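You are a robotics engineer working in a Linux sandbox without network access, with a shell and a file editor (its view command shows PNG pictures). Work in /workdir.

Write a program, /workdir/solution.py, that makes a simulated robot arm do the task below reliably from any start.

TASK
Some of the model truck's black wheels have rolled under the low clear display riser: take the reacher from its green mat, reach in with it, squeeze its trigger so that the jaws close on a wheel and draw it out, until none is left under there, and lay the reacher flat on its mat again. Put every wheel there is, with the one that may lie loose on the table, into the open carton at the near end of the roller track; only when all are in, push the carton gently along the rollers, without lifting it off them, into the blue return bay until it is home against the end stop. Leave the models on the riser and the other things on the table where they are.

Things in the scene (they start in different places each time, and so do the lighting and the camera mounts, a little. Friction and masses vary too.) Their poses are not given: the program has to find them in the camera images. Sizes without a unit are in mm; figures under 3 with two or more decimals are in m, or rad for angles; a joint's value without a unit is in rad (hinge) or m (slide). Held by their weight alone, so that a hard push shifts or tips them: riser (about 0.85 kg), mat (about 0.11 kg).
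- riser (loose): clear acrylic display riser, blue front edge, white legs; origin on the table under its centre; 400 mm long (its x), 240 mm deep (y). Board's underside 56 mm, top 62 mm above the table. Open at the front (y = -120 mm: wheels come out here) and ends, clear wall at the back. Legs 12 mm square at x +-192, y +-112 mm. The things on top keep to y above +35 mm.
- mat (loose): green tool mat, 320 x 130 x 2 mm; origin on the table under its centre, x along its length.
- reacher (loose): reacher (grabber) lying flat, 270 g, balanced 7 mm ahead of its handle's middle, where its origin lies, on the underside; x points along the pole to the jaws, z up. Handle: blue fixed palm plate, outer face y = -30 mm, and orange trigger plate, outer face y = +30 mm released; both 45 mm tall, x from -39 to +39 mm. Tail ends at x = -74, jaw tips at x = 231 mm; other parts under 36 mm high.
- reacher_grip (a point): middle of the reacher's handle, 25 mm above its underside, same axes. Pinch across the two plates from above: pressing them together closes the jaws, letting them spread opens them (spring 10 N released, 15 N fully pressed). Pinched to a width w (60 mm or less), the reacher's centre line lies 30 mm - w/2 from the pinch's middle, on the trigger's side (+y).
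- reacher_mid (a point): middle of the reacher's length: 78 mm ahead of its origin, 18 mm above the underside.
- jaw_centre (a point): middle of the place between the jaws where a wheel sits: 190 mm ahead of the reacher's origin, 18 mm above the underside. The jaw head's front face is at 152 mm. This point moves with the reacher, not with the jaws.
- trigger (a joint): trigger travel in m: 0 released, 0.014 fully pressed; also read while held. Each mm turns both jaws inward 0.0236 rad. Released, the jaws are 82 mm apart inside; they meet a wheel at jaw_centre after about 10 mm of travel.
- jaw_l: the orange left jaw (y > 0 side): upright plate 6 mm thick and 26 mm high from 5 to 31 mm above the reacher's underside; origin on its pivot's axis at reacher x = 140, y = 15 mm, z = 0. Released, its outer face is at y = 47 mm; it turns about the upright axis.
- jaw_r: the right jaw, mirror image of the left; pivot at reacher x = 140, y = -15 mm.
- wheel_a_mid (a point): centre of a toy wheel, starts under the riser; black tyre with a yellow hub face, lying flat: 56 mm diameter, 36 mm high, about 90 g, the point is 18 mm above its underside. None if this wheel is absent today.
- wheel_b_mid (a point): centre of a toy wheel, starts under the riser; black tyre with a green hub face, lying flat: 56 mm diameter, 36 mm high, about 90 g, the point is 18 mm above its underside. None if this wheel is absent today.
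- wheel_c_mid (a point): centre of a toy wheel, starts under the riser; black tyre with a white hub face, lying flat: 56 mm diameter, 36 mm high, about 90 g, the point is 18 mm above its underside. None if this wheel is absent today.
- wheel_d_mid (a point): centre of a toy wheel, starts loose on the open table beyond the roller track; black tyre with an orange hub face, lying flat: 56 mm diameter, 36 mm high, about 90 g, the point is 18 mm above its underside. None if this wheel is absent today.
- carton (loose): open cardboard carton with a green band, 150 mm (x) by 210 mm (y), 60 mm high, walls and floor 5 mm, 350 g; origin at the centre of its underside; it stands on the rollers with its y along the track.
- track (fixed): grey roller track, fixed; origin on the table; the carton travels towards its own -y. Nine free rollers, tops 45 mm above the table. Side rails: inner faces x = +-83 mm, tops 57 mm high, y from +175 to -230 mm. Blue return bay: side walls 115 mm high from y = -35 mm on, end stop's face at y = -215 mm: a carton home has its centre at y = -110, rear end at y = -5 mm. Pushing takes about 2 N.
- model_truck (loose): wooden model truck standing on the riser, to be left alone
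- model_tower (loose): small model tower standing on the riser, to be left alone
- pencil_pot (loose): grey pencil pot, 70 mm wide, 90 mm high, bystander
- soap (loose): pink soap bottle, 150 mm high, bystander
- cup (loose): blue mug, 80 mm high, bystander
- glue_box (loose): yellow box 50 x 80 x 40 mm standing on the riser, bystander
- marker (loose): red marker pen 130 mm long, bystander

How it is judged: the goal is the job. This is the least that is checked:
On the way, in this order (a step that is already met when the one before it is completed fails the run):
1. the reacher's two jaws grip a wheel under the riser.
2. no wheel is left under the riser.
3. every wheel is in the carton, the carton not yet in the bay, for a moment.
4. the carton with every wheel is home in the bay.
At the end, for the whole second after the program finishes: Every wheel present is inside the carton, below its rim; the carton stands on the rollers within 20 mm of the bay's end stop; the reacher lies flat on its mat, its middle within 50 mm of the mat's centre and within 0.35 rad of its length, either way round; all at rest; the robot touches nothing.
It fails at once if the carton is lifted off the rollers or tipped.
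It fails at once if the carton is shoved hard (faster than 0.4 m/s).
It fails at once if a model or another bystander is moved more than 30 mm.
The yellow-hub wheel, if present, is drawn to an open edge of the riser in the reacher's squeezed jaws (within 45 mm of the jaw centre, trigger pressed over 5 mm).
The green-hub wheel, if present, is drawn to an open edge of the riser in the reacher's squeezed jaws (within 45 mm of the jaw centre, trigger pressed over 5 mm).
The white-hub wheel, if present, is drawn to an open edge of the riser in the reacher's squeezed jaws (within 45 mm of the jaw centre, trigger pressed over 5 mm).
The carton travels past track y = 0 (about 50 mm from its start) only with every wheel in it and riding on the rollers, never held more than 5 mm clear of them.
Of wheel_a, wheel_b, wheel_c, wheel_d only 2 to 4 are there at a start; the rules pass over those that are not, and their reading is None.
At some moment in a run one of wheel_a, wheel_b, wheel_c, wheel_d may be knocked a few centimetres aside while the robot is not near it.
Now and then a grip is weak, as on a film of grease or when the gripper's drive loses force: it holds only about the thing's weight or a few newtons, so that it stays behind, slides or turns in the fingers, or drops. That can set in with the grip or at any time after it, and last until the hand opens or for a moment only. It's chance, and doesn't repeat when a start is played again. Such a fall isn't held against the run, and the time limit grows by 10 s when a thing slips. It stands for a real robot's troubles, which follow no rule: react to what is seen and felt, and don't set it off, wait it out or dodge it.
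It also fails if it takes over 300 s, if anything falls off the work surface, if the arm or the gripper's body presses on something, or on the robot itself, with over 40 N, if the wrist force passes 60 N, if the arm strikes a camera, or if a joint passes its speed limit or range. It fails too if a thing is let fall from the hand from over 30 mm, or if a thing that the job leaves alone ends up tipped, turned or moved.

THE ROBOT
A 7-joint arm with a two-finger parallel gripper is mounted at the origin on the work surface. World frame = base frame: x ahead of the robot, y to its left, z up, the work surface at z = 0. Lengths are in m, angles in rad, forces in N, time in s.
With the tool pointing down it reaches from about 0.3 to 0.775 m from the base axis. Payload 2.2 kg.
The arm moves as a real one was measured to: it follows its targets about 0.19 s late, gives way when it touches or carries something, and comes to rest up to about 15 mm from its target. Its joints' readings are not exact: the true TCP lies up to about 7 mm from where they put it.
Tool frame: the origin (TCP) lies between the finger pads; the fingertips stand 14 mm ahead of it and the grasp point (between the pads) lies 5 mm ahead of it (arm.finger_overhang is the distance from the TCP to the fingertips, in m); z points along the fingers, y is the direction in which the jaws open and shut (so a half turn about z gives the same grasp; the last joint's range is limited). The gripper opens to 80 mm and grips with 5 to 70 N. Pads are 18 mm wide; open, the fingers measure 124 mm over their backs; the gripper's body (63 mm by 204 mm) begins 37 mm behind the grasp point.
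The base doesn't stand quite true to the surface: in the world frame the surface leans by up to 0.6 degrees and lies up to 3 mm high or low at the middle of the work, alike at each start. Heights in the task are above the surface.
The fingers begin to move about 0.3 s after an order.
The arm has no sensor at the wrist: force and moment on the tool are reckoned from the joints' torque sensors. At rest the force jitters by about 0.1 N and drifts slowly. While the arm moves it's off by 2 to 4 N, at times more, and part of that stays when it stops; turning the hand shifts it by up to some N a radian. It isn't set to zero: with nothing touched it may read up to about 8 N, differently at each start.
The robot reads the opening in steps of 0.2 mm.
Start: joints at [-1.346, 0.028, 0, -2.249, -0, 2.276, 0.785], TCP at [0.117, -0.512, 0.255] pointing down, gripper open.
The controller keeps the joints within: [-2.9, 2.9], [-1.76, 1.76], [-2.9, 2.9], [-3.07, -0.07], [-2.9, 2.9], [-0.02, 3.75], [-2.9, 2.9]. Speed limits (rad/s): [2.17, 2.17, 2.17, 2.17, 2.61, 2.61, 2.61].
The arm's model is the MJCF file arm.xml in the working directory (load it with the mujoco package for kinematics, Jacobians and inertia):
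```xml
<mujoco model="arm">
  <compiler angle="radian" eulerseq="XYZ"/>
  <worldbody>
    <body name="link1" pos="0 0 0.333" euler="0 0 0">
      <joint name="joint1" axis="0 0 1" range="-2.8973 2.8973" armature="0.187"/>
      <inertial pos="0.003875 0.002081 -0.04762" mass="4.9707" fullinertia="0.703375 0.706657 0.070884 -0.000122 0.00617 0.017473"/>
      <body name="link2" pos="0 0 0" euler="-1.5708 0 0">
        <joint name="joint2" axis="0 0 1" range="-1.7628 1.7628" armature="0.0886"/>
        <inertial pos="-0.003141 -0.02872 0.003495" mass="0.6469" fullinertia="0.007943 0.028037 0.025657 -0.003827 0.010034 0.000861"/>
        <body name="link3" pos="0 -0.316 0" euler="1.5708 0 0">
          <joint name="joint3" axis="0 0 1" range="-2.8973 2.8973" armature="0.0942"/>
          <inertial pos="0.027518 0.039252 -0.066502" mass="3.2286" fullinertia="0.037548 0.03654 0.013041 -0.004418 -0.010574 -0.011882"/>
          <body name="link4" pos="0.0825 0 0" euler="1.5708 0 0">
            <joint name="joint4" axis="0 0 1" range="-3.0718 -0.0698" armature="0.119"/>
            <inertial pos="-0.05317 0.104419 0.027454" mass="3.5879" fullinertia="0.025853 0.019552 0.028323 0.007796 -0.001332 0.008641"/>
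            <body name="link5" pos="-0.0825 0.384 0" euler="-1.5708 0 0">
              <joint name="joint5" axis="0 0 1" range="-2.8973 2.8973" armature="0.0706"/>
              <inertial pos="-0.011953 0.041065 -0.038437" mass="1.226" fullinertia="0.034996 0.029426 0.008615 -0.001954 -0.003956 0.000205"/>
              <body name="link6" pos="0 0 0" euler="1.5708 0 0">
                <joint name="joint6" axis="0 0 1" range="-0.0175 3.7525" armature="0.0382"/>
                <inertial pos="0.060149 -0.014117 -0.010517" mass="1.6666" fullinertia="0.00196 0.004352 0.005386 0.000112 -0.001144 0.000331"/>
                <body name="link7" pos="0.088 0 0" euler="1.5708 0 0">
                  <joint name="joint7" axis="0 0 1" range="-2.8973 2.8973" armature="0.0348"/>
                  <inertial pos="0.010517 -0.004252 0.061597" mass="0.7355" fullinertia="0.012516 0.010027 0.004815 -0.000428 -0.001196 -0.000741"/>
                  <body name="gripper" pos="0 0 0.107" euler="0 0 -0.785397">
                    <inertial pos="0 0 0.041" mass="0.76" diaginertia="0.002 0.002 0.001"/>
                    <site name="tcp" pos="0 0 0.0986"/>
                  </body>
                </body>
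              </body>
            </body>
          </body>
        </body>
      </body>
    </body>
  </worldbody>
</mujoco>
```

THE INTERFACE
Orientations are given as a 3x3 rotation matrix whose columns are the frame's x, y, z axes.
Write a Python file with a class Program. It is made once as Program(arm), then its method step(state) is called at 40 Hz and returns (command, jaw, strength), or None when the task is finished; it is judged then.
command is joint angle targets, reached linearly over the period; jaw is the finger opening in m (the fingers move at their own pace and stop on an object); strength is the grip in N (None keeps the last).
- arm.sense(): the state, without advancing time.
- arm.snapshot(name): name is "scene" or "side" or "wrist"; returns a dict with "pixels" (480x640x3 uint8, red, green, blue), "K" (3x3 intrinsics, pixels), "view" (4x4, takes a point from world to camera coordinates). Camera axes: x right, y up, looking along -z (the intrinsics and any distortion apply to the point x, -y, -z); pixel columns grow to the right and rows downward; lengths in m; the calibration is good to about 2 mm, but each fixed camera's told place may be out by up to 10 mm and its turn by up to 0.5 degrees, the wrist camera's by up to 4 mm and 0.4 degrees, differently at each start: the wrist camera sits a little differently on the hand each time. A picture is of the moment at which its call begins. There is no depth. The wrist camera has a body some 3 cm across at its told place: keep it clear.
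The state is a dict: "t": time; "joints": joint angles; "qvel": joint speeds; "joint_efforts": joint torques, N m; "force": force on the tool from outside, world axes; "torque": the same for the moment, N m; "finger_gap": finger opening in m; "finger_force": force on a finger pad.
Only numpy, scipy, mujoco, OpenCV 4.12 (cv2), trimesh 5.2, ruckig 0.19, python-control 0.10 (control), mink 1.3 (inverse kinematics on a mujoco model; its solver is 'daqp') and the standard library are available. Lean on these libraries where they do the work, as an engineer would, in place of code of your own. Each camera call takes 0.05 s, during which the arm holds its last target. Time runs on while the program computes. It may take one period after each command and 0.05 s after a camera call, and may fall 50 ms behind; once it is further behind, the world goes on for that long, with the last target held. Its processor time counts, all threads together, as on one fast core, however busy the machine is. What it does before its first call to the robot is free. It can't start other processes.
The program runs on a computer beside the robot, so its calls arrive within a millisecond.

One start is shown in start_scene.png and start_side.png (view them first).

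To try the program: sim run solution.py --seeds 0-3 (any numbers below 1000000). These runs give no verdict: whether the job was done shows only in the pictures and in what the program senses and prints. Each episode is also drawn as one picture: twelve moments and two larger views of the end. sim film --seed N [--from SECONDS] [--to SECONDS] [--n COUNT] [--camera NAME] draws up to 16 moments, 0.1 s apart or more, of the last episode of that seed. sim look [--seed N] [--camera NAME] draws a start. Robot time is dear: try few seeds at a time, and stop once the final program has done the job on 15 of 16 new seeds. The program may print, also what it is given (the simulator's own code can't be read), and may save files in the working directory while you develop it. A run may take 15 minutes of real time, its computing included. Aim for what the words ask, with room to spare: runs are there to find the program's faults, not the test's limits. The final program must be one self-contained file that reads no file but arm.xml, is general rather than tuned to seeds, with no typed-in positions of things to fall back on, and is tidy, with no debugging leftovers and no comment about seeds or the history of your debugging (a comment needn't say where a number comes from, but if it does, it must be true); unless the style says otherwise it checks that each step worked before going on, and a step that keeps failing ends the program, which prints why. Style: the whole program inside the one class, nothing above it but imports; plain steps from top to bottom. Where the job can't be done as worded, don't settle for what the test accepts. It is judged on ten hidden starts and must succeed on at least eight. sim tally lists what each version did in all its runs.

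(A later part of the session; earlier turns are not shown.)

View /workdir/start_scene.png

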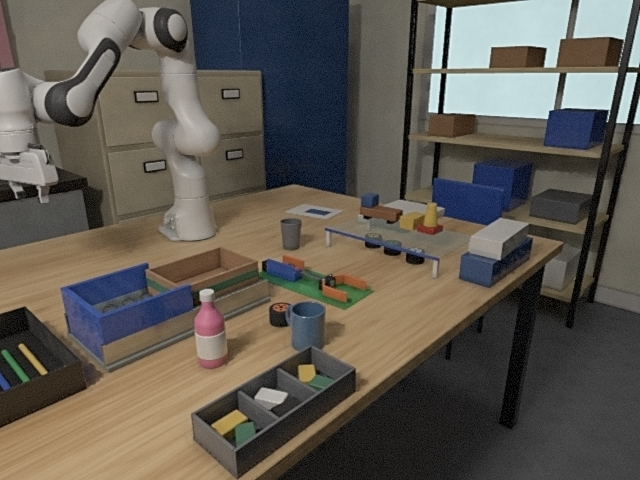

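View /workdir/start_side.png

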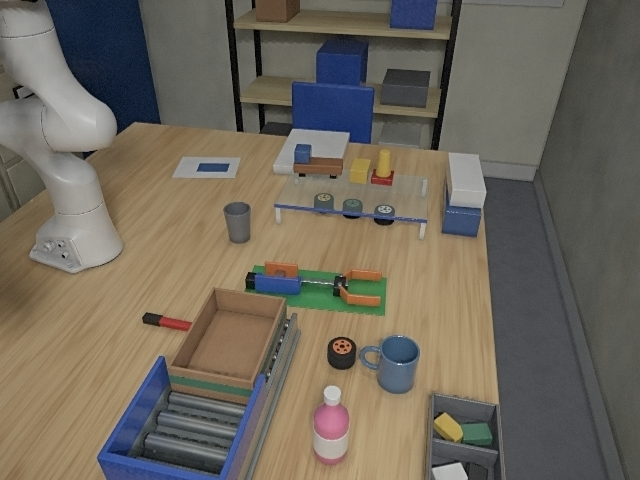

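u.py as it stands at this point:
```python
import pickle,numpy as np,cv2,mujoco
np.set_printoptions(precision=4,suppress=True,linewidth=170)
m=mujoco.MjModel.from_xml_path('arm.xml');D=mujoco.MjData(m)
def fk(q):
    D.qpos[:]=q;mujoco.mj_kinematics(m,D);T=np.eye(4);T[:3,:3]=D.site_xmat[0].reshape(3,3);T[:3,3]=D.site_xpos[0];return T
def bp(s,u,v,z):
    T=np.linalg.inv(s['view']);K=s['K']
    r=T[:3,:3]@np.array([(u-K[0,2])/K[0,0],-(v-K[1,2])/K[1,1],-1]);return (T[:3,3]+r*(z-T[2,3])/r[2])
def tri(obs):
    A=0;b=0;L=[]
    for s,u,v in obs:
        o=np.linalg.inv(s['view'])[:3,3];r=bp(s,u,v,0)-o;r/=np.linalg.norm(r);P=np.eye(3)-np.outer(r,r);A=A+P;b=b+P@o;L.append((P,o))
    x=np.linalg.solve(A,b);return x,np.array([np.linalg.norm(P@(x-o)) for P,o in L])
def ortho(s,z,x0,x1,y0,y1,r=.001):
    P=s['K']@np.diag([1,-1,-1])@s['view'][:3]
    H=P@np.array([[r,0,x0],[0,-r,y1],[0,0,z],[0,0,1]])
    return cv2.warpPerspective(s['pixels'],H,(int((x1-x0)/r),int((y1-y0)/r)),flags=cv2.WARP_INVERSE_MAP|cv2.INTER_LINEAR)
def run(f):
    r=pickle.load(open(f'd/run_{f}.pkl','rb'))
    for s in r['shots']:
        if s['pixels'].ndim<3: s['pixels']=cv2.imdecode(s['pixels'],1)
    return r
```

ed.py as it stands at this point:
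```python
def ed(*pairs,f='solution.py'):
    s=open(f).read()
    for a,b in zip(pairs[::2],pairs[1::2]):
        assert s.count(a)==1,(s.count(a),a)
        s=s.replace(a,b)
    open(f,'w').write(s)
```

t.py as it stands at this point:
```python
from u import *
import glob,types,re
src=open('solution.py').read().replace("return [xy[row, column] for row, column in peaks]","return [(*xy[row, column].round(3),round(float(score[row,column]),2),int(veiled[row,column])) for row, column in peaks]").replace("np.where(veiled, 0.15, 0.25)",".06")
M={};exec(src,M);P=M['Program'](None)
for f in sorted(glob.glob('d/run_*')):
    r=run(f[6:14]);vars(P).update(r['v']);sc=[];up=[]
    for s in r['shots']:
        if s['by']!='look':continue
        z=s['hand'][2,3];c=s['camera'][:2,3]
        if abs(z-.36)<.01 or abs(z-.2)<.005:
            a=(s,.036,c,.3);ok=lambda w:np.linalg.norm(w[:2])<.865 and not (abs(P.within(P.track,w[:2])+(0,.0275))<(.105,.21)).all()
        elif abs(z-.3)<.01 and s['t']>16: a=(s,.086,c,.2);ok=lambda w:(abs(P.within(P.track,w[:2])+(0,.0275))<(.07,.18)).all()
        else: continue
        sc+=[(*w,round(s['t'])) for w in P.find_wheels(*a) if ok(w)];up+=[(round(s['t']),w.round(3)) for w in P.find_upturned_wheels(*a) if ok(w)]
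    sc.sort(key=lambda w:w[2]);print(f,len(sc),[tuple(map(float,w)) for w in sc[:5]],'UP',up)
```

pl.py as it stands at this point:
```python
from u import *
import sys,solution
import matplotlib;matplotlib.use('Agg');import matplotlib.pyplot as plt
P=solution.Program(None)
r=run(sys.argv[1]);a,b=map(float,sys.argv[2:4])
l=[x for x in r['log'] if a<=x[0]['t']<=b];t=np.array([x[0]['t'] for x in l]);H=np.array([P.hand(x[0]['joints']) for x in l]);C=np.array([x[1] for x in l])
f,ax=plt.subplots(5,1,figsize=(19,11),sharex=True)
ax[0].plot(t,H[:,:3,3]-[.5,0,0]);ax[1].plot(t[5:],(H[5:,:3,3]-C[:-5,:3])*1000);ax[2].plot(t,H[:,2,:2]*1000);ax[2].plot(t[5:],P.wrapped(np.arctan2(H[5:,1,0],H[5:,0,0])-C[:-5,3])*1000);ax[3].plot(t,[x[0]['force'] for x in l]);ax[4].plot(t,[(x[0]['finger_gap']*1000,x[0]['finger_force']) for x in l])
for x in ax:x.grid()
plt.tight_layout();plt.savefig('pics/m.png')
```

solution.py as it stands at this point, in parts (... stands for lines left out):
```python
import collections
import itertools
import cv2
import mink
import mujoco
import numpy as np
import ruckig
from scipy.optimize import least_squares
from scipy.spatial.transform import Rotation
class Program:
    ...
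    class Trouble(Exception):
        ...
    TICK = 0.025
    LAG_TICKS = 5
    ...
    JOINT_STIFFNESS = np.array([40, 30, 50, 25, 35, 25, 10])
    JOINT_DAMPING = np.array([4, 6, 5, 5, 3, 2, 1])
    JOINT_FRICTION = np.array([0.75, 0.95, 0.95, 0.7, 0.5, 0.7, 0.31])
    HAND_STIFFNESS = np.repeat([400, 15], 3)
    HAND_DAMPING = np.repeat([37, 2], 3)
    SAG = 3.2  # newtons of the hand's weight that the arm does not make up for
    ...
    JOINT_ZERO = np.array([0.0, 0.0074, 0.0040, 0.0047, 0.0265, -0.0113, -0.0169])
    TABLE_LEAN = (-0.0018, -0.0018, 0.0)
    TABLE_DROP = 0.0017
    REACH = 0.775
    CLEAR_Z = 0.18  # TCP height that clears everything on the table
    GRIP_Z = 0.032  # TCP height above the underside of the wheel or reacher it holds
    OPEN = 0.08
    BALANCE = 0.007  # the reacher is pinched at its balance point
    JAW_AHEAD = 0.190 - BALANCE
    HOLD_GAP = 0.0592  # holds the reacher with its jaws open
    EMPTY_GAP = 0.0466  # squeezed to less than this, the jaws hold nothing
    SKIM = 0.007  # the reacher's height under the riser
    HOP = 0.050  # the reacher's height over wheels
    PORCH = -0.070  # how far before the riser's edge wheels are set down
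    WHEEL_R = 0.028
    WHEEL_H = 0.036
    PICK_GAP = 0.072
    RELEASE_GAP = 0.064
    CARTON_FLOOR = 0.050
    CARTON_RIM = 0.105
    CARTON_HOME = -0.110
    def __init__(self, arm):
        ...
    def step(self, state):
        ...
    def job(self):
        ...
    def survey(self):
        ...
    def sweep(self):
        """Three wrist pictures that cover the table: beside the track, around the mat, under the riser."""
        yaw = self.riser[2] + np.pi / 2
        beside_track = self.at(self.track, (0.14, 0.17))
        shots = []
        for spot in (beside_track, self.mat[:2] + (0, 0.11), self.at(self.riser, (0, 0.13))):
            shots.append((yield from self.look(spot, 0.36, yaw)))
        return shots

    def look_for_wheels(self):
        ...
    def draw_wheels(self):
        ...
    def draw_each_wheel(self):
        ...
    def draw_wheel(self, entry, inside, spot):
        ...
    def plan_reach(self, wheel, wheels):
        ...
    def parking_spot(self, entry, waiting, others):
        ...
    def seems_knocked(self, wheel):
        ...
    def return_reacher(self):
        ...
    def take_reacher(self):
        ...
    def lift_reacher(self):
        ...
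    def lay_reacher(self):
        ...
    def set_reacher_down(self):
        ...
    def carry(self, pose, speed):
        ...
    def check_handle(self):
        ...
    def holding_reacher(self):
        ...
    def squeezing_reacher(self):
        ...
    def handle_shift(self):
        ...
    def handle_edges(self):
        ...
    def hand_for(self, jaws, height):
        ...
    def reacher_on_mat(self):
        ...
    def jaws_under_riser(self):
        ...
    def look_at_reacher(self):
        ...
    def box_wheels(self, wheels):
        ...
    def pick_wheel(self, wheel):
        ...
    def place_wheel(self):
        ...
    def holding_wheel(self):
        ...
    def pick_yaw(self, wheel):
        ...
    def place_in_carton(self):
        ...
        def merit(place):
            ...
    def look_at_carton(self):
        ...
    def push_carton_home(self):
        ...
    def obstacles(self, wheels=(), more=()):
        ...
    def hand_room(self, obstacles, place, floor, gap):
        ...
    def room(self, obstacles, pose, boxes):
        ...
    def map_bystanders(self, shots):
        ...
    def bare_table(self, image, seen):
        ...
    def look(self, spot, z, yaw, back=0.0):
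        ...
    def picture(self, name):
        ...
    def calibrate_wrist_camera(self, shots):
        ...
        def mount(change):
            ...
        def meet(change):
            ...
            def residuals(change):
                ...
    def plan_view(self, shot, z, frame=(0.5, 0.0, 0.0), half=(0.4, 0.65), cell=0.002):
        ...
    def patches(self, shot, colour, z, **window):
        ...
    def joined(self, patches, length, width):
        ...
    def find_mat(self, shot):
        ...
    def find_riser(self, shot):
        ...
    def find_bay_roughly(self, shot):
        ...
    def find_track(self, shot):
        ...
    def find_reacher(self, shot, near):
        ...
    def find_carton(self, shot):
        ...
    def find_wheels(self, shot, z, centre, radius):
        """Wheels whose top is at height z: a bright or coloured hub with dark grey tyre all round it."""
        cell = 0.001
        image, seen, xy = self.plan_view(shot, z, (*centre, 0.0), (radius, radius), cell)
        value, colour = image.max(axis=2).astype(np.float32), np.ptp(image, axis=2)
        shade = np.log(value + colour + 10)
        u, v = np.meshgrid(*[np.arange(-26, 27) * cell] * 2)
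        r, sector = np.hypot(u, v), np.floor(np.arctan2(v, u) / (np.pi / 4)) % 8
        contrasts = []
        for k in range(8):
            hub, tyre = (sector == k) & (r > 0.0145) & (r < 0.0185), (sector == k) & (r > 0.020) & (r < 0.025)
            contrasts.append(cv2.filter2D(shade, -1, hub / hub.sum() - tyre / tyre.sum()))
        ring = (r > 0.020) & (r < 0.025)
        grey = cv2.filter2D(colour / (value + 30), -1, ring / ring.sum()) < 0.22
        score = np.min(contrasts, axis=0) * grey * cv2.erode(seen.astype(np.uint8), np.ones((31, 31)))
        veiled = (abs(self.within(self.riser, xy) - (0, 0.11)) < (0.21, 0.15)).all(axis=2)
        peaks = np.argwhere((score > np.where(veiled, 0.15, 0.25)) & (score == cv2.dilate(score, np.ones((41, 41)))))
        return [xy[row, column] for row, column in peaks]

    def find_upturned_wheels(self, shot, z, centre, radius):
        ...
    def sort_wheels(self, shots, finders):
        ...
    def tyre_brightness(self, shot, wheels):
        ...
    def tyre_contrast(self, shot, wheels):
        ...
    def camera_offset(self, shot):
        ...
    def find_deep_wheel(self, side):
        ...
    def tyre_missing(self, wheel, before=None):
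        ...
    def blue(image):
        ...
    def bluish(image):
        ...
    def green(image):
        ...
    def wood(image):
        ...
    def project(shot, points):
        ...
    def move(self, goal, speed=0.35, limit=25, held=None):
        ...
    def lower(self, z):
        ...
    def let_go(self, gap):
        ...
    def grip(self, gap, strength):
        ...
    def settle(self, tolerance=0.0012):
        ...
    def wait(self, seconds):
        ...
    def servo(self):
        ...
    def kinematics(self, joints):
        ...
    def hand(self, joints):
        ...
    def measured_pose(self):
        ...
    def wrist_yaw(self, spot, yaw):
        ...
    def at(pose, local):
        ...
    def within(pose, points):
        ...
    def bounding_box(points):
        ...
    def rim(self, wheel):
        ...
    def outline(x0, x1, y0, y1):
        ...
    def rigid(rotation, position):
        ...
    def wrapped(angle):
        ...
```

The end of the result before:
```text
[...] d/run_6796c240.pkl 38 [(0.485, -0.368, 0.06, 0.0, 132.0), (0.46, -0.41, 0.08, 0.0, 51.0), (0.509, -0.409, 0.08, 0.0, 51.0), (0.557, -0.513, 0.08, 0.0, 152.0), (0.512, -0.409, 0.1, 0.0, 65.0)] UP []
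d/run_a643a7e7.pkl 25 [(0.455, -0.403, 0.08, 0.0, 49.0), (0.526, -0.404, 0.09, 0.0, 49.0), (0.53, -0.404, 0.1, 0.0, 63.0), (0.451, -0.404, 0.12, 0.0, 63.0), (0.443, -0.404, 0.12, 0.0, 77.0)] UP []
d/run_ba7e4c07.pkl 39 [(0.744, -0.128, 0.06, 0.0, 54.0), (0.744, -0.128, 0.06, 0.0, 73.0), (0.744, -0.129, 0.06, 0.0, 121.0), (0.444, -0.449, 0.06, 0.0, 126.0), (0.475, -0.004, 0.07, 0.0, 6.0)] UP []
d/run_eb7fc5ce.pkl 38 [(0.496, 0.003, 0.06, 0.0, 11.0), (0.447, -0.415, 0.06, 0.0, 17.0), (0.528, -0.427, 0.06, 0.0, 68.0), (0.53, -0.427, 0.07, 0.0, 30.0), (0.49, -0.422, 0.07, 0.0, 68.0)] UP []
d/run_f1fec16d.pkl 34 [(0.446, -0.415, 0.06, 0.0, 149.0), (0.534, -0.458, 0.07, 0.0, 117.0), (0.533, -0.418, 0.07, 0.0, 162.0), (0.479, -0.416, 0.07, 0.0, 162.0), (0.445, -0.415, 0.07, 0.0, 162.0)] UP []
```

```bash
cd /workdir; sed -i "s/\[tuple(map(float,w)) for w in sc\[:5\]\],'UP',up/[tuple(map(float,w)) for w in sc if .13<w[2]<.42]/" t.py; python t.py;  python - <<'E'
from u import *
import solution
P=solution.Program(None);r=run('2d978e7e');vars(P).update(r['v'])
for s in r['shots']:
    if s['by']=='look' and s['t']>93: print(round(s['t'],1),s['camera'][:3,3],P.find_upturned_wheels(s,.036,s['camera'][:2,3],.3))
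E
```

```text
d/run_2d96bbcd.pkl 69 [(0.483, -0.278, 0.14, 0.0, 155.0), (0.483, -0.277, 0.14, 0.0, 163.0), (0.467, -0.241, 0.15, 0.0, 175.0), (0.483, -0.424, 0.2, 0.0, 175.0), (0.701, 0.334, 0.27, 1.0, 7.0)]
d/run_2d978e7e.pkl 25 [(0.601, 0.322, 0.24, 1.0, 38.0), (0.601, 0.322, 0.26, 1.0, 7.0), (0.606, 0.153, 0.39, 0.0, 80.0), (0.606, 0.153, 0.4, 0.0, 98.0)]
d/run_317b2f29.pkl 54 [(0.457, -0.237, 0.15, 0.0, 182.0), (0.516, 0.336, 0.28, 1.0, 8.0), (0.516, 0.336, 0.28, 1.0, 39.0)]
d/run_384192dd.pkl 44 [(0.465, -0.257, 0.15, 0.0, 163.0)]
d/run_4dd6cbad.pkl 57 [(0.5, -0.297, 0.16, 0.0, 163.0), (0.501, -0.297, 0.16, 0.0, 171.0), (0.533, -0.455, 0.16, 0.0, 184.0), (0.444, -0.259, 0.16, 0.0, 184.0), (0.496, -0.454, 0.18, 0.0, 184.0), (0.517, 0.348, 0.2, 1.0, 57.0), (0.516, 0.348, 0.2, 1.0, 79.0), (0.517, 0.348, 0.22, 1.0, 7.0), (0.602, 0.155, 0.31, 0.0, 138.0), (0.578, 0.211, 0.34, 1.0, 57.0), (0.578, 0.211, 0.34, 1.0, 79.0), (0.596, 0.318, 0.35, 1.0, 7.0), (0.602, 0.155, 0.35, 0.0, 152.0), (0.517, -0.256, 0.41, 0.0, 171.0)]
d/run_5fd8b9fc.pkl 25 [(0.433, -0.242, 0.18, 0.0, 95.0)]
d/run_6796c240.pkl 38 [(0.698, 0.289, 0.22, 1.0, 7.0)]
d/run_a643a7e7.pkl 25 [(0.465, -0.246, 0.19, 0.0, 97.0)]
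d/run_ba7e4c07.pkl 39 [(0.589, 0.291, 0.23, 1.0, 7.0), (0.575, 0.146, 0.31, 0.0, 56.0), (0.675, 0.144, 0.31, 0.0, 74.0), (0.519, -0.404, 0.31, 0.0, 138.0), (0.674, 0.144, 0.36, 0.0, 107.0), (0.675, 0.144, 0.37, 0.0, 92.0), (0.521, -0.242, 0.39, 0.0, 126.0), (0.521, -0.241, 0.41, 0.0, 117.0)]
d/run_eb7fc5ce.pkl 38 [(0.452, -0.258, 0.16, 0.0, 102.0), (0.477, -0.258, 0.16, 0.0, 102.0)]
d/run_f1fec16d.pkl 34 [(0.466, -0.257, 0.14, 0.0, 182.0), (0.498, 0.293, 0.23, 1.0, 7.0), (0.498, 0.293, 0.23, 1.0, 32.0), (0.498, 0.293, 0.23, 1.0, 50.0), (0.483, 0.291, 0.23, 1.0, 73.0)]
95.3 [ 0.6216 -0.1539  0.4417] []
96.8 [0.5977 0.08   0.4416] [array([ 0.5386, -0.1002])]
98.4 [0.6068 0.3592 0.4418] []
101.4 [ 0.5199 -0.2841  0.3819] [array([ 0.5365, -0.1098])]
103.7 [0.6118 0.1151 0.2818] []
114.9 [ 0.5209 -0.2868  0.3816] [array([ 0.5363, -0.1096])]
117.2 [ 0.6218 -0.1536  0.4415] []
118.7 [0.598  0.0802 0.4416] [array([ 0.5385, -0.1004])]
120.2 [0.6067 0.3594 0.4418] []
123.2 [ 0.5198 -0.2862  0.382 ] [array([ 0.5363, -0.1097])]
```

```bash
cd /workdir; python - <<'E'
from ed import ed
ed("score = np.min(contrasts, axis=0) * grey * cv2.erode","all_round = 2 * np.min(contrasts, axis=0) - np.mean(contrasts, axis=0)\n        score = all_round * grey * cv2.erode",
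'''        beside_track = self.at(self.track, (0.14, 0.17))
        shots = []
        for spot in (beside_track, self.mat[:2] + (0, 0.11), self.at(self.riser, (0, 0.13))):
            shots.append((yield from self.look(spot, 0.36, yaw)))
''','''        shots = []
        for spot, z in ((self.at(self.track, (0.13, 0.20)), 0.39),
                        (self.at(self.riser, (-0.01, -0.10)), 0.39),
                        (self.at(self.riser, (0, 0.13)), 0.36)):
            shots.append((yield from self.look(spot, z, yaw)))
''')
E
sed -i 's/.13<w\[2\]<.42/.06<w[2]<.3/' t.py; python t.py
```

```text
d/run_2d96bbcd.pkl 52 [(0.491, -0.402, 0.07, 0.0, 155.0), (0.44, -0.401, 0.07, 0.0, 155.0), (0.482, -0.278, 0.07, 0.0, 163.0), (0.48, -0.401, 0.08, 0.0, 129.0), (0.514, -0.402, 0.09, 0.0, 155.0), (0.467, -0.241, 0.09, 0.0, 175.0), (0.477, -0.401, 0.1, 0.0, 142.0), (0.482, -0.425, 0.1, 0.0, 175.0), (0.701, 0.334, 0.24, 1.0, 7.0)]
d/run_2d978e7e.pkl 12 [(0.601, 0.322, 0.2, 1.0, 38.0), (0.601, 0.322, 0.25, 1.0, 7.0)]
d/run_317b2f29.pkl 36 [(0.328, -0.773, 0.08, 0.0, 2.0), (0.516, 0.336, 0.25, 1.0, 8.0), (0.516, 0.336, 0.25, 1.0, 39.0)]
d/run_384192dd.pkl 29 []
d/run_4dd6cbad.pkl 41 [(0.496, -0.455, 0.07, 0.0, 184.0), (0.533, -0.455, 0.09, 0.0, 184.0), (0.578, 0.211, 0.14, 1.0, 57.0), (0.578, 0.211, 0.15, 1.0, 79.0), (0.517, 0.348, 0.17, 1.0, 57.0), (0.516, 0.348, 0.17, 1.0, 79.0), (0.517, 0.348, 0.2, 1.0, 7.0), (0.602, 0.155, 0.21, 0.0, 138.0), (0.602, 0.155, 0.27, 0.0, 152.0)]
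d/run_5fd8b9fc.pkl 17 [(0.485, -0.412, 0.07, 0.0, 83.0), (0.46, -0.411, 0.07, 0.0, 83.0)]
d/run_6796c240.pkl 33 [(0.522, -0.41, 0.07, 0.0, 106.0), (0.468, -0.411, 0.07, 0.0, 119.0), (0.512, -0.41, 0.07, 0.0, 119.0), (0.456, -0.414, 0.07, 0.0, 132.0), (0.509, -0.413, 0.07, 0.0, 132.0), (0.509, -0.413, 0.07, 0.0, 140.0), (0.463, -0.411, 0.08, 0.0, 65.0), (0.512, -0.409, 0.08, 0.0, 65.0), (0.457, -0.411, 0.08, 0.0, 140.0), (0.698, 0.288, 0.16, 1.0, 7.0)]
d/run_a643a7e7.pkl 18 [(0.467, -0.404, 0.07, 0.0, 63.0), (0.502, -0.405, 0.07, 0.0, 85.0), (0.465, -0.403, 0.07, 0.0, 85.0), (0.481, -0.405, 0.08, 0.0, 77.0)]
d/run_ba7e4c07.pkl 26 [(0.573, 0.147, 0.08, 0.0, 56.0), (0.589, 0.291, 0.21, 1.0, 7.0), (0.519, -0.404, 0.22, 0.0, 138.0), (0.675, 0.144, 0.26, 0.0, 74.0), (0.675, 0.144, 0.28, 0.0, 92.0)]
d/run_eb7fc5ce.pkl 14 []
d/run_f1fec16d.pkl 27 [(0.466, -0.257, 0.08, 0.0, 182.0), (0.498, 0.293, 0.2, 1.0, 7.0), (0.483, 0.291, 0.2, 1.0, 73.0), (0.498, 0.293, 0.21, 1.0, 32.0), (0.498, 0.293, 0.21, 1.0, 50.0)]
```

```bash
cd /workdir; sed -i 's/np.where(veiled, 0.15, 0.25)/np.where(veiled, 0.08, 0.15)/' solution.py; cat > t2.py <<'E'
from u import *
import solution
P=solution.Program(None);rng=np.random.default_rng(1);ims=[];R=[]
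for f in '2d96bbcd a643a7e7 ba7e4c07 384192dd 4dd6cbad 6796c240 5fd8b9fc eb7fc5ce 317b2f29'.split():
    r=run(f);vars(P).update(r['v']);S=r['shots'];w=[s for s in S if s['name']=='wrist' and s['t']<15.5][:8]
    P.track=P.find_track(w[0])[0];P.mat=P.find_mat(w[2]);P.sort_wheels(w[1:4],[P.find_wheels]);P.bystanders=P.map_bystanders(w+[S[0]]);P.carton=np.append(P.at(P.track,(0,.04)),P.track[2])
    w0=P.loose[0];P.loose=[];ob=P.obstacles();im=np.zeros((450,400,3),np.uint8);px=lambda x,y:(int((x-.5)*1000),int((-.03-y)*1000))
    for x,y,z in sorted(ob.tolist(),key=lambda r:r[2]): cv2.circle(im,px(x,y),1,(255,0,0) if z<.04 else (0,160,0) if z<.08 else (160,160,160),-1)
    rs=[]
    for k in range(60):
        a=rng.uniform(0,6.283);d=np.array([np.cos(a),np.sin(a)]);p=w0
        for t in np.arange(0,rng.uniform(.04,.07),.002):
            if np.linalg.norm(ob[:,:2]-(w0+t*d),axis=1).min()<.028 and t>0:break
            p=w0+t*d
        rm=P.pick_yaw(p)[1];rs.append(rm);cv2.circle(im,px(*p),3,(0,255,255) if rm>-.003 else (0,0,255),-1)
    print(f,round(P.pick_yaw(w0)[1],4),np.percentile(rs,[0,5,15,30,50]));R+=rs;ims.append(im)
R=np.array(R);print((R<0).mean(),(R<-.004).mean(),(R<-.01).mean());ims.append(im*0)
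cv2.imwrite('pics/m.png',np.vstack([np.hstack(ims[:5]),np.hstack(ims[5:])]))
E
python t2.py
```

View /workdir/pics/m.png

```text
2d96bbcd 0.0235 [-0.0044 -0.0036  0.0087  0.0116  0.0145]
a643a7e7 0.0177 [-0.0051 -0.0035  0.002   0.0122  0.0169]
ba7e4c07 0.0165 [-0.0055 -0.0041 -0.0026  0.0104  0.0176]
384192dd 0.0231 [-0.0065 -0.0034  0.0024  0.0161  0.0199]
4dd6cbad 0.0227 [-0.0071 -0.0055  0.0024  0.0077  0.0157]
6796c240 0.0127 [-0.0049 -0.0045 -0.0033  0.0049  0.0131]
5fd8b9fc 0.014 [-0.0075 -0.0046 -0.0041  0.0064  0.0163]
eb7fc5ce 0.0021 [-0.0085 -0.0084 -0.0076  0.0011  0.0156]
317b2f29 0.0073 [-0.0059 -0.0038  0.0007  0.0113  0.0154]
0.17592592592592593 0.08888888888888889 0.0
```

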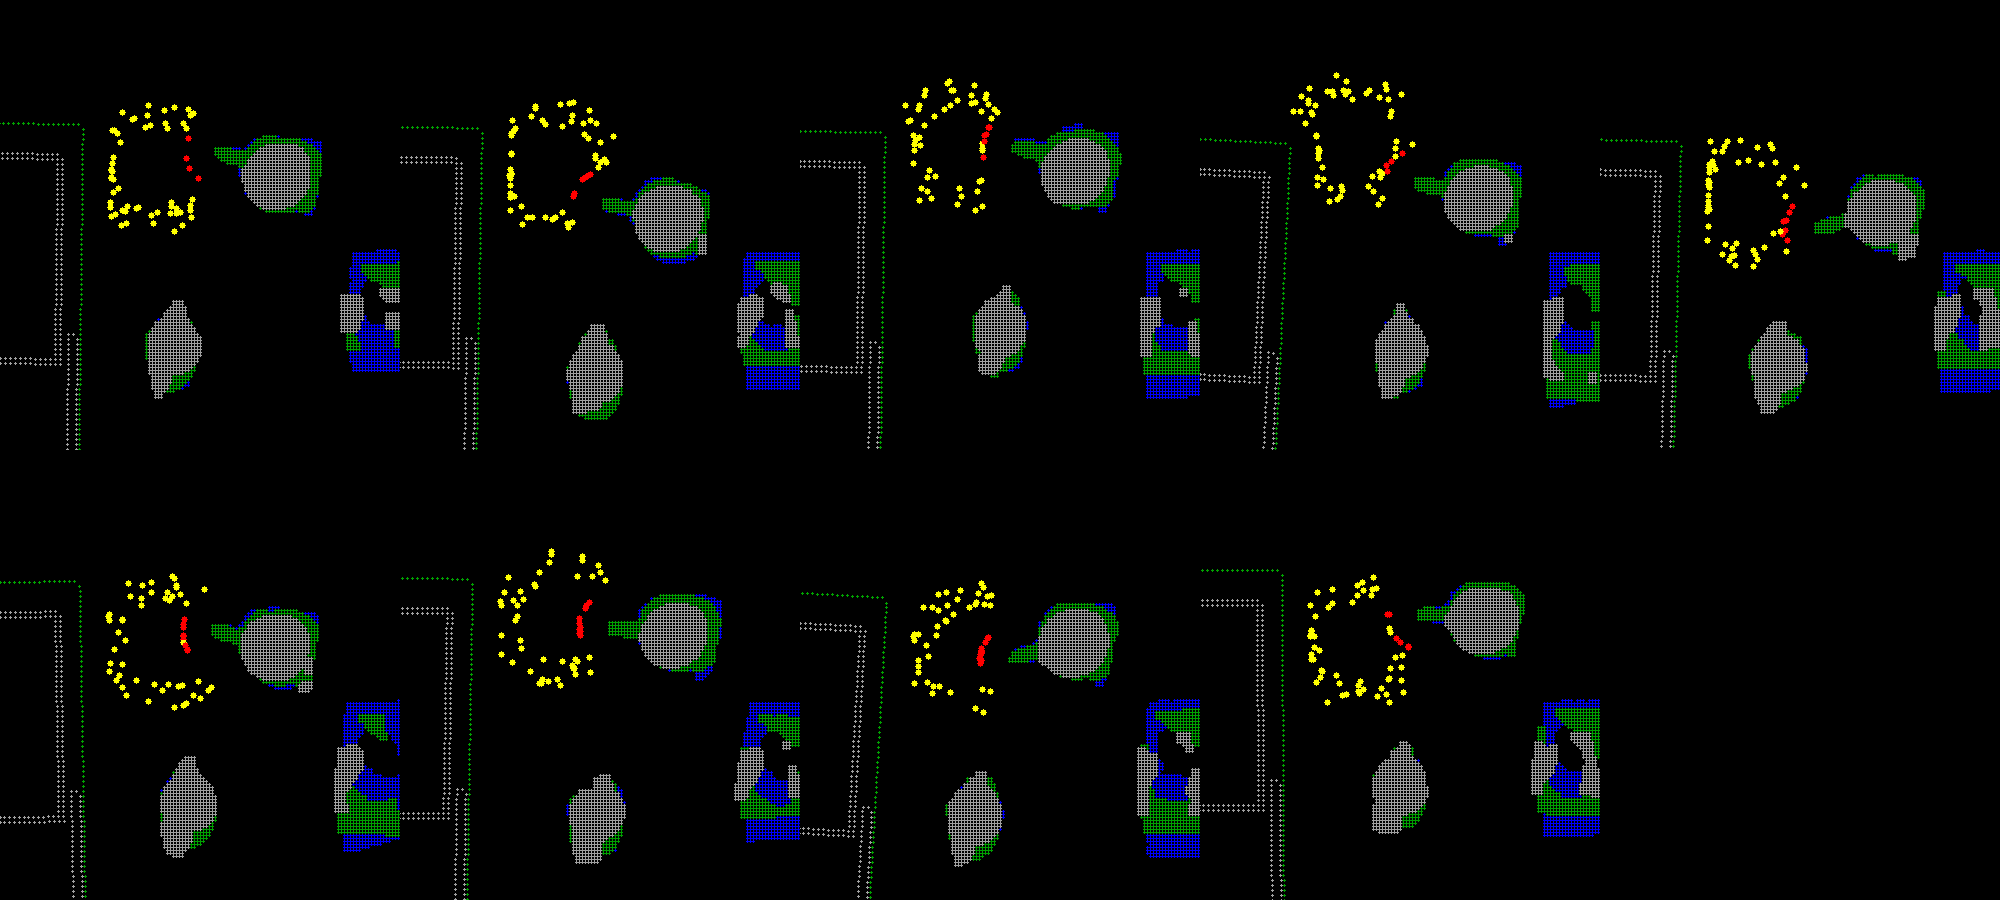

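```bash
cd /workdir; awk 'length>120{print FILENAME": "FNR}' solution.py; sed -n 1,440p solution.py
```

```bash
cd /workdir; mk(){ (cat solution.py devtail.py; echo "FAULTS=$2"; cat inj.py) > inj$1.py; }
mk A "[('place_wheel',1.0,'drop')]"; mk B "[('draw_wheel',3.3,'limp'),('place_wheel',1.0,'drop')]"
sim run injA.py --seeds 8 > oA & sim run injB.py --seeds 4 > oB; wait; cat oA oB
```

```text
solution.py: 353
solution.py: 805
import collections
import itertools

import cv2
import mink
import mujoco
import numpy as np
import ruckig
from scipy.optimize import least_squares
from scipy.spatial.transform import Rotation


class Program:
    """Fetches the wheels from under the riser with the reacher, boxes them, and sends the carton home.

    Everything is reckoned in the table's frame (z = 0 on the surface). A thing's pose is (x, y, yaw);
    the hand always points down, and its pose is (x, y, z, yaw).
    """

    class Trouble(Exception):
        """A step did not work out; the job looks again and retries."""

    TICK = 0.025
    LAG_TICKS = 5
    # How the arm follows its targets, from logged moves.
    JOINT_STIFFNESS = np.array([40, 30, 50, 25, 35, 25, 10])
    JOINT_DAMPING = np.array([4, 6, 5, 5, 3, 2, 1])
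    JOINT_FRICTION = np.array([0.75, 0.95, 0.95, 0.7, 0.5, 0.7, 0.31])
    HAND_STIFFNESS = np.repeat([400, 15], 3)
    HAND_DAMPING = np.repeat([37, 2], 3)
    SAG = 3.2  # newtons of the hand's weight that the arm does not make up for
    # This arm's joint zero errors and the table's lean and height under its base,
    # fitted to wrist camera pictures from many poses.
    JOINT_ZERO = np.array([0.0, 0.0074, 0.0040, 0.0047, 0.0265, -0.0113, -0.0169])
    TABLE_LEAN = (-0.0018, -0.0018, 0.0)
    TABLE_DROP = 0.0017

    REACH = 0.775
    CLEAR_Z = 0.18  # TCP height that clears everything on the table
    GRIP_Z = 0.032  # TCP height above the underside of the wheel or reacher it holds
    OPEN = 0.08

    BALANCE = 0.007  # the reacher is pinched at its balance point
    JAW_AHEAD = 0.190 - BALANCE
    HOLD_GAP = 0.0592  # holds the reacher with its jaws open
    EMPTY_GAP = 0.0466  # squeezed to less than this, the jaws hold nothing
    SKIM = 0.007  # the reacher's height under the riser
    HOP = 0.050  # the reacher's height over wheels
    PORCH = -0.070  # how far before the riser's edge wheels are set down

    WHEEL_R = 0.028
    WHEEL_H = 0.036
    PICK_GAP = 0.072
    RELEASE_GAP = 0.064
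    CARTON_FLOOR = 0.050
    CARTON_RIM = 0.105
    CARTON_HOME = -0.110

    def __init__(self, arm):
        cv2.setNumThreads(1)
        self.arm = arm
        self.model = mujoco.MjModel.from_xml_path("arm.xml")
        self.data = mujoco.MjData(self.model)
        self.ik = mink.Configuration(self.model)
        self.tcp_task = mink.FrameTask("tcp", "site", 1.0, 1.0, lm_damping=1e-6)
        self.elbow_task = mink.PostureTask(self.model, cost=[0, 0, 0.02, 0, 0, 0, 0])
        self.elbow_task.set_target(np.zeros(7))
        self.base = self.rigid(Rotation.from_rotvec(self.TABLE_LEAN), (0, 0, self.TABLE_DROP))
        self.targets = collections.deque(maxlen=self.LAG_TICKS + 1)
        self.forces = collections.deque(maxlen=4)
        self.bias = np.zeros(7)
        self.jaw, self.strength = self.OPEN, 20.0
        self.mount = None
        self.steps = self.job()

    def step(self, state):
        self.state = state
        self.forces.append(state["force"])
        try:
            next(self.steps)
        except StopIteration:
            return None
        except self.Trouble as why:
            print(f"Giving up at {state['t']:.0f} s: {why}")
            return None
        return self.servo(), self.jaw, self.strength

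    # ------------------------------------------------------------------ the job

    def job(self):
        self.ik.update(self.state["joints"] + self.JOINT_ZERO)
        self.pose = self.measured_pose()
        yield from self.survey()

        failures = collections.Counter()
        while True:
            near_riser = [wheel for wheel in self.loose if self.within(self.riser, wheel)[1] > -0.375]
            if self.under and (self.jaws_under_riser() or (self.reacher_on_mat() and not near_riser)):
                name, work = "drawing the wheels out", self.draw_wheels()
            elif not self.reacher_on_mat():
                name, work = "laying the reacher on its mat", self.return_reacher()
            elif self.loose:
                name, work = "boxing the wheels", self.box_wheels(near_riser if self.under else self.loose)
            else:
                break
            try:
                yield from work
            except self.Trouble as why:
                print(f"{self.state['t']:.0f} s, {name}: {why}")
                failures[name] += 1
                if failures[name] > 5:
                    raise self.Trouble(f"{name} keeps failing ({why})")
            yield from self.look_for_wheels()

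        yield from self.look_at_carton()
        if len(self.boxed) < self.wheel_count:
            raise self.Trouble(f"only {len(self.boxed)} of {self.wheel_count} wheels are in the carton, "
                               "and the rest cannot be found")
        yield from self.push_carton_home()
        print(f"Done at {self.state['t']:.0f} s: {len(self.boxed)} wheels in the carton, carton home.")

    def survey(self):
        """Find things roughly with the side camera, then exactly with the wrist camera, calibrating it on the way."""
        side = self.picture("side")
        self.mat = self.find_mat(side)
        self.riser = self.find_riser(side)
        bay = self.find_bay_roughly(side)
        for _ in range(3):
            shots = [(yield from self.look(bay + (0.08, 0), 0.42, 0.0))]
            self.track, whole = self.find_track(shots[0])
            if whole:
                break
            bay = self.at(self.track, (0, -0.130))
        else:
            raise self.Trouble("cannot make out the return bay")
        shots += yield from self.sweep()
        fixed = {name: self.picture(name) for name in ("side", "scene")}
        for spot, z, yaw in ((self.at(self.riser, (-0.19, -0.05)), 0.32, 0.3),
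                             (self.at(self.mat, (-0.02, 0)), 0.20, -1.0),
                             (self.at(self.mat, (0.10, 0)), 0.30, 0.0),
                             (self.at(self.track, (0.28, 0.09)), 0.30, 0.0)):
            shots.append((yield from self.look(spot, z, yaw)))
        self.calibrate_wrist_camera(shots)

        self.track = self.find_track(shots[0])[0]
        self.mat = self.find_mat(shots[2])
        self.riser = self.find_riser(shots[3])
        self.reacher = self.find_reacher(shots[5], self.mat[:2])
        self.carton = np.append(self.at(self.track, (0, 0.04)), self.track[2])
        self.boxed, self.doubted = [], []
        self.sort_wheels(shots[1:4], [self.find_wheels])
        side["camera"][:2, 3] += self.mat[:2] - self.find_mat(side)[:2]
        self.bystanders = self.map_bystanders(shots + [side])
        self.offsets = {name: self.camera_offset(shot) for name, shot in fixed.items()}
        self.under += self.find_deep_wheel(fixed["side"])
        self.scene_before = fixed["scene"]
        self.wheel_count = len(self.under) + len(self.loose)
        print(f"Wheels: {len(self.under)} under the riser, {len(self.loose)} loose.")

    def sweep(self):
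        """Three wrist pictures that cover the table: beside the track, around the mat, under the riser."""
        yaw = self.riser[2] + np.pi / 2
        shots = []
        for spot, z in ((self.at(self.track, (0.13, 0.20)), 0.39),
                        (self.at(self.riser, (-0.01, -0.10)), 0.39),
                        (self.at(self.riser, (0, 0.13)), 0.36)):
            shots.append((yield from self.look(spot, z, yaw)))
        return shots

    def look_for_wheels(self):
        shots = yield from self.sweep()
        self.mat = self.find_mat(shots[1])
        side = self.picture("side")
        for finders in ([self.find_wheels], [self.find_wheels, self.find_upturned_wheels]):
            self.sort_wheels(shots, finders)
            self.under += self.find_deep_wheel(side)
            if len(self.under + self.loose + self.boxed) >= self.wheel_count:
                break
        self.scene_before = None if self.jaws_under_riser() else self.picture("scene")

    # ------------------------------------------------------------------ the reacher

    def draw_wheels(self):
        yield from self.take_reacher()
        try:
            yield from self.lift_reacher()
            hitch = yield from self.draw_each_wheel()
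            yield from self.lay_reacher()
        except self.Trouble:
            yield from self.set_reacher_down()
            raise
        if hitch:
            raise self.Trouble(hitch)

    def draw_each_wheel(self):
        """Draw the wheels out, farthest from the robot first; returns why it stopped early, if it did."""
        waiting = sorted(self.under, key=lambda wheel: -self.within(self.riser, wheel)[0])
        parked = []
        while waiting:
            plans = [self.plan_reach(wheel, self.loose + parked + waiting) for wheel in waiting]
            choice = np.argmax([min(room, 0) for _, _, room in plans])
            wheel, (entry, inside, room) = waiting.pop(choice), plans[choice]
            if room < -0.002 and parked:
                return "a wheel already drawn out is in the way"

            yield from self.carry(self.hand_for(entry, self.HOP), 0.25)
            if parked and self.tyre_missing(parked[-1]) > 0.35:
                return "the wheel drawn out last has moved"
            yield from self.carry(self.hand_for(entry, self.SKIM), 0.10)
            if self.seems_knocked(wheel):
                yield from self.lift_reacher()
                return "the wheel has moved since it was seen"

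            spot = self.parking_spot(entry, waiting, self.loose + parked)
            drawn = yield from self.draw_wheel(entry, inside, spot)
            yield from self.lift_reacher()
            if not drawn:
                return "the jaws closed on nothing"
            parked.append(self.at(spot, (-0.005, 0.004)))

    def draw_wheel(self, entry, inside, spot):
        """Reach in, squeeze, draw the wheel out and slide it to its spot; returns whether the jaws held it."""
        handle_passes_edge = self.within(self.riser, inside[:2])[1] > 0.125
        goal = self.hand_for(inside, 0.004 if handle_passes_edge else self.SKIM)
        yield from self.move(goal, 0.12, limit=5, held=self.holding_reacher)
        gap = yield from self.grip(0.040, 28)
        if gap > 0.056:
            raise self.Trouble("the trigger would not squeeze")
        caught = gap > self.EMPTY_GAP
        for place in (entry, spot) if caught else (entry,):
            yield from self.move(self.hand_for(place, self.SKIM), 0.11, limit=14, held=self.squeezing_reacher)
        caught &= self.state["finger_gap"] > self.EMPTY_GAP
        yield from self.grip(self.HOLD_GAP, 20)
        self.check_handle()
        return caught

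    def plan_reach(self, wheel, wheels):
        """The straight way in to a wheel with most room: the jaws' poses outside and inside, and that room."""
        legs = [(self.at(self.riser, self.outline(u - 0.006, u + 0.006, 0.002, 0.014)), 0.056) for u in (-0.192, 0.192)]
        obstacles = self.obstacles([other for other in wheels if other is not wheel], legs)
        depth = self.within(self.riser, wheel)[1]
        best = None
        for angle, aside in itertools.product(np.linspace(-0.4, 0.4, 17), (0, -0.003, 0.003, -0.006, 0.006)):
            yaw = self.riser[2] + np.pi / 2 + angle
            line = (*self.at((*wheel, yaw), (0, aside)), yaw)
            way = (depth - self.PORCH) / np.cos(angle)
            short = max(0, (depth + 0.017 + 0.052 * abs(np.sin(angle))) / np.cos(angle) - self.JAW_AHEAD)
            hand = -self.JAW_AHEAD
            room = self.room(obstacles, line, ((-way - 0.032, 0.041, 0.047, 0.0),  # jaws
                                               (-way + hand - 0.081, hand + 0.045, 0.040, 0.0),  # handle
                                               (-way + hand - 0.032, hand + 0.032 - short, 0.102, 0.060)))  # gripper
            merit = min(room, 0.010) - 0.015 * abs(angle) - 0.6 * abs(aside) - 0.3 * short
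            if best is None or merit > best[0]:
                best = merit, *(np.append(self.at(line, (-back, 0)), yaw) for back in (way, short)), room
        return best[1:]

    def parking_spot(self, entry, waiting, others):
        """Where to leave a wheel: 0.1 m from those already out, and beyond the lanes of those still under."""
        taken = [u for u, v in (self.within(self.riser, wheel) for wheel in others) if v > self.PORCH - 0.07]
        lanes = [self.within(self.riser, wheel)[0] + 0.1 for wheel in waiting]
        wanted = max([self.within(self.riser, entry[:2])[0], 0.1 * len(waiting)] + lanes)
        u = max(min([wanted, 0.115] + [u - 0.096 for u in taken]), -0.085)
        return np.append(self.at(self.riser, (u, self.PORCH)), self.riser[2] + np.pi / 2)

    def seems_knocked(self, wheel):
        """A doubt is raised only once for a place, and not where the jaws hide the wheel."""
        if (self.scene_before is None or self.within(self.riser, wheel)[1] < 0.045
                or any(np.linalg.norm(wheel - other) < 0.008 for other in self.doubted)
                or self.tyre_missing(wheel, self.scene_before) < 0.16):
            return False
        self.doubted.append(wheel)
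        return True

    def return_reacher(self):
        yield from self.take_reacher()
        try:
            yield from self.lift_reacher()
            yield from self.lay_reacher()
        except self.Trouble:
            yield from self.set_reacher_down()
            raise

    def take_reacher(self):
        yield from self.look_at_reacher()
        xy, yaw = self.at(self.reacher, (self.BALANCE, 0)), self.wrist_yaw(self.reacher, self.reacher[2])
        yield from self.move((*xy, 0.085, yaw))
        yield from self.settle()
        try:
            yield from self.move((*xy, self.GRIP_Z + 0.001, yaw), 0.08, limit=10)
            yield from self.settle()
            yield from self.grip(self.HOLD_GAP, 20)
            self.handle_when_gripped = self.handle_edges()
            if not self.holding_reacher():
                raise self.Trouble("no firm hold on the reacher's handle")
        except self.Trouble:
            yield from self.let_go(self.OPEN)
            raise

    def lift_reacher(self):
        """Raise the reacher above the wheels, first backing its jaws out from under the riser."""
        x, y, _, yaw = self.pose
        overlap = self.within(self.riser, self.at((x, y, yaw), (self.JAW_AHEAD, 0)))[1] - self.PORCH
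        if overlap > 0.015:
            yield from self.carry((x, y, self.GRIP_Z + self.SKIM, yaw), 0.10)
            x, y = self.at((x, y, yaw), (-overlap, 0))
            yield from self.carry((x, y, self.GRIP_Z + self.SKIM, yaw), 0.12)
        yield from self.carry((x, y, self.GRIP_Z + self.HOP, yaw), 0.12)

    def lay_reacher(self):
        turn = self.mat[2] + np.pi * round((self.pose[3] - np.pi / 4 - self.mat[2]) / np.pi)
        xy = self.at((*self.mat[:2], turn), (self.BALANCE - 0.078, 0))
        yield from self.carry((*xy, self.GRIP_Z + self.HOP, turn), 0.25)
        yield from self.set_reacher_down()
        if not self.reacher_on_mat():
            print(f"{self.state['t']:.0f} s: the reacher is not square on its mat yet.")

    def set_reacher_down(self):
        """Lower the reacher where it is, let go of it and see how it lies."""
        x, y, _, yaw = self.pose
        yield from self.lower(self.GRIP_Z + 0.001)
        yield from self.let_go(self.OPEN)
        self.reacher = np.append(self.at((x, y, yaw), (-self.BALANCE, 0)), yaw)
        yield from self.look_at_reacher()

    def carry(self, pose, speed):
        """Move with the reacher in hand, feeling for it all the way and looking at it at the end."""
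        yield from self.move(pose, speed, limit=14, held=self.holding_reacher)
        yield from self.settle(0.003)
        self.check_handle()

    def check_handle(self):
        if self.handle_shift() > 11:
            raise self.Trouble("the reacher has slipped in the fingers")

    def holding_reacher(self):
        return self.state["finger_gap"] > 0.055 and self.state["finger_force"] > 6

    def squeezing_reacher(self):
        return 0.044 < self.state["finger_gap"] < 0.056

    def handle_shift(self):
        """How far, in wrist camera pixels, the handle has moved since it was gripped."""
        now = cv2.copyMakeBorder(self.handle_edges(), *[16] * 4, cv2.BORDER_CONSTANT)
        _, match, _, place = cv2.minMaxLoc(cv2.matchTemplate(now, self.handle_when_gripped, cv2.TM_CCOEFF_NORMED))
        return 2 * np.linalg.norm(np.subtract(place, 16)) if match > 0.4 else np.inf

    def handle_edges(self):
        """The edges on and around the handle's blue and orange plates in the wrist picture, at half size."""
        image = cv2.pyrDown(self.picture("wrist")["pixels"])
        plates = self.blue(image) | (image[..., 0] > 1.55 * image[..., 1] + 4)
        shade = np.log(image.astype(np.float32) + 10)
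        edges = np.linalg.norm(np.dstack([cv2.Sobel(shade, -1, 1, 0), cv2.Sobel(shade, -1, 0, 1)]), axis=2)
        return cv2.GaussianBlur(np.clip(edges, 0.3, 1.5) - 0.3, (0, 0), 1) * cv2.dilate(plates.astype(np.uint8), np.ones((7, 7)))

    def hand_for(self, jaws, height):
        """The hand pose that gives the reacher's jaw centre a pose, with the reacher at a height."""
        xy = self.at(jaws, (-self.JAW_AHEAD, 0))
        return (*xy, self.GRIP_Z + height, self.wrist_yaw(xy, jaws[2]))

    def reacher_on_mat(self):
        off_centre = np.linalg.norm(self.at(self.reacher, (0.078, 0)) - self.mat[:2])
        return off_centre < 0.035 and abs(np.sin(self.reacher[2] - self.mat[2])) < 0.22

    def jaws_under_riser(self):
        """There the reacher can only lie flat; anywhere else off the mat it might rest on a wheel."""
        return self.within(self.riser, self.at(self.reacher, (0.22, 0)))[1] > 0

    def look_at_reacher(self):
        """Measure the reacher from straight above its handle."""
        for _ in range(3):
            expected = self.reacher
            shot = yield from self.look(self.at(expected, (0.03, 0)), self.CLEAR_Z, expected[2])
            try:
                self.reacher = self.find_reacher(shot, expected[:2])
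            except self.Trouble:
                shot = yield from self.look(self.mat[:2] + (0, 0.16), 0.40, self.riser[2] + np.pi / 2)
                self.reacher = self.find_reacher(shot, expected[:2])
                continue
            if np.linalg.norm(self.at(self.reacher, (0.03, 0)) - self.at(expected, (0.03, 0))) < 0.02:
                return
        raise self.Trouble("cannot make out how the reacher lies")

    # ------------------------------------------------------------------ wheels and carton

    def box_wheels(self, wheels):
        yield from self.look_at_carton()
        while wheels:
            count = len(self.boxed)
            wheel = max(wheels, key=lambda wheel: self.pick_yaw(wheel)[1])
            wheels, self.loose = ([other for other in group if other is not wheel] for group in (wheels, self.loose))
            yield from self.pick_wheel(wheel)
            yield from self.place_wheel()
            yield from self.look_at_carton()
            if len(self.boxed) <= count:
                raise self.Trouble("the wheel is not to be seen in the carton")

    def pick_wheel(self, wheel):
        shot = yield from self.look(wheel, self.CLEAR_Z + 0.02, self.pick_yaw(wheel)[0], back=0.04)
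        window = shot, self.WHEEL_H, wheel, 0.11
        seen = self.find_wheels(*window) + self.find_upturned_wheels(*window)
        if not seen:
            raise self.Trouble("the wheel is no longer where it was seen")
        wheel = min(seen, key=lambda w: np.linalg.norm(w - wheel))
        yaw = self.pick_yaw(wheel)[0]
        self.jaw = self.PICK_GAP
        yield from self.move((*wheel, 0.13, yaw))
        yield from self.settle()
        try:
            yield from self.move((*wheel, self.GRIP_Z, yaw), 0.12, limit=9)
            yield from self.settle()
            yield from self.grip(0.040, 30)
            if not self.holding_wheel():
                raise self.Trouble("no firm hold on the wheel")
            yield from self.move((*wheel, self.CARTON_RIM + self.GRIP_Z + 0.022, yaw), 0.25, held=self.holding_wheel)
        except self.Trouble:
            yield from self.wait(0.4)
            if self.state["finger_gap"] > 0.045:
                yield from self.lower(self.GRIP_Z + 0.002)
            yield from self.let_go(self.PICK_GAP)
            raise

    def place_wheel(self):
        source = self.pose
        xy, yaw = self.place_in_carton()
        yield from self.move((*xy, self.pose[2], yaw))
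        yield from self.settle()
        if self.state["finger_gap"] < 0.045:
            yield from self.let_go(self.OPEN)
            raise self.Trouble("the wheel fell on the way to the carton")
        yield from self.lower(self.CARTON_FLOOR + self.GRIP_Z + 0.001)
        if self.pose[2] > self.CARTON_FLOOR + self.GRIP_Z + 0.022:
            yield from self.move((*xy, source[2], yaw), 0.2)
            yield from self.move(source)
            yield from self.lower(self.GRIP_Z + 0.001)
            yield from self.let_go(self.PICK_GAP)
            raise self.Trouble("the chosen place in the carton was not free")
        yield from self.let_go(self.RELEASE_GAP)

    def holding_wheel(self):
        return self.state["finger_gap"] > 0.050 and self.state["finger_force"] > 12
```

```text
seed 8: ran (97.32 s, 3.49 s of it while the program computed)
  peaks (forces smoothed over 0.04 s; joint_speed as a share of its limit): {'wrist_N': 15.52, 'joint_speed': 0.63}
  printed:
    Wheels: 1 under the riser, 1 loose.
    Done at 96 s: 2 wheels in the carton, carton home.
    d/run_a643a7e7.pkl
seed 8 drawn, picture: /workdir/pics/film_37_8.png
1 run
seed 4: ran (159.86 s, 10.06 s of it while the program computed)
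  peaks (forces smoothed over 0.04 s; joint_speed as a share of its limit): {'wrist_N': 4.7, 'joint_speed': 0.68}
  printed:
    Wheels: 2 under the riser, 0 loose.
    33 s, drawing the wheels out: the grip gave way
    92 s, boxing the wheels: the wheel fell on the way to the carton
    117 s, boxing the wheels: the wheel is no longer where it was seen
    127 s, boxing the wheels: the wheel is no longer where it was seen
    138 s, boxing the wheels: the wheel is no longer where it was seen
    148 s, boxing the wheels: the wheel is no longer where it was seen
    158 s, boxing the wheels: the wheel is no longer where it was seen
    Giving up at 158 s: boxing the wheels keeps failing (the wheel is no longer where it was seen)
    d/run_2d978e7e.pkl
seed 4 drawn, picture: /workdir/pics/film_36_4.png
1 run
```

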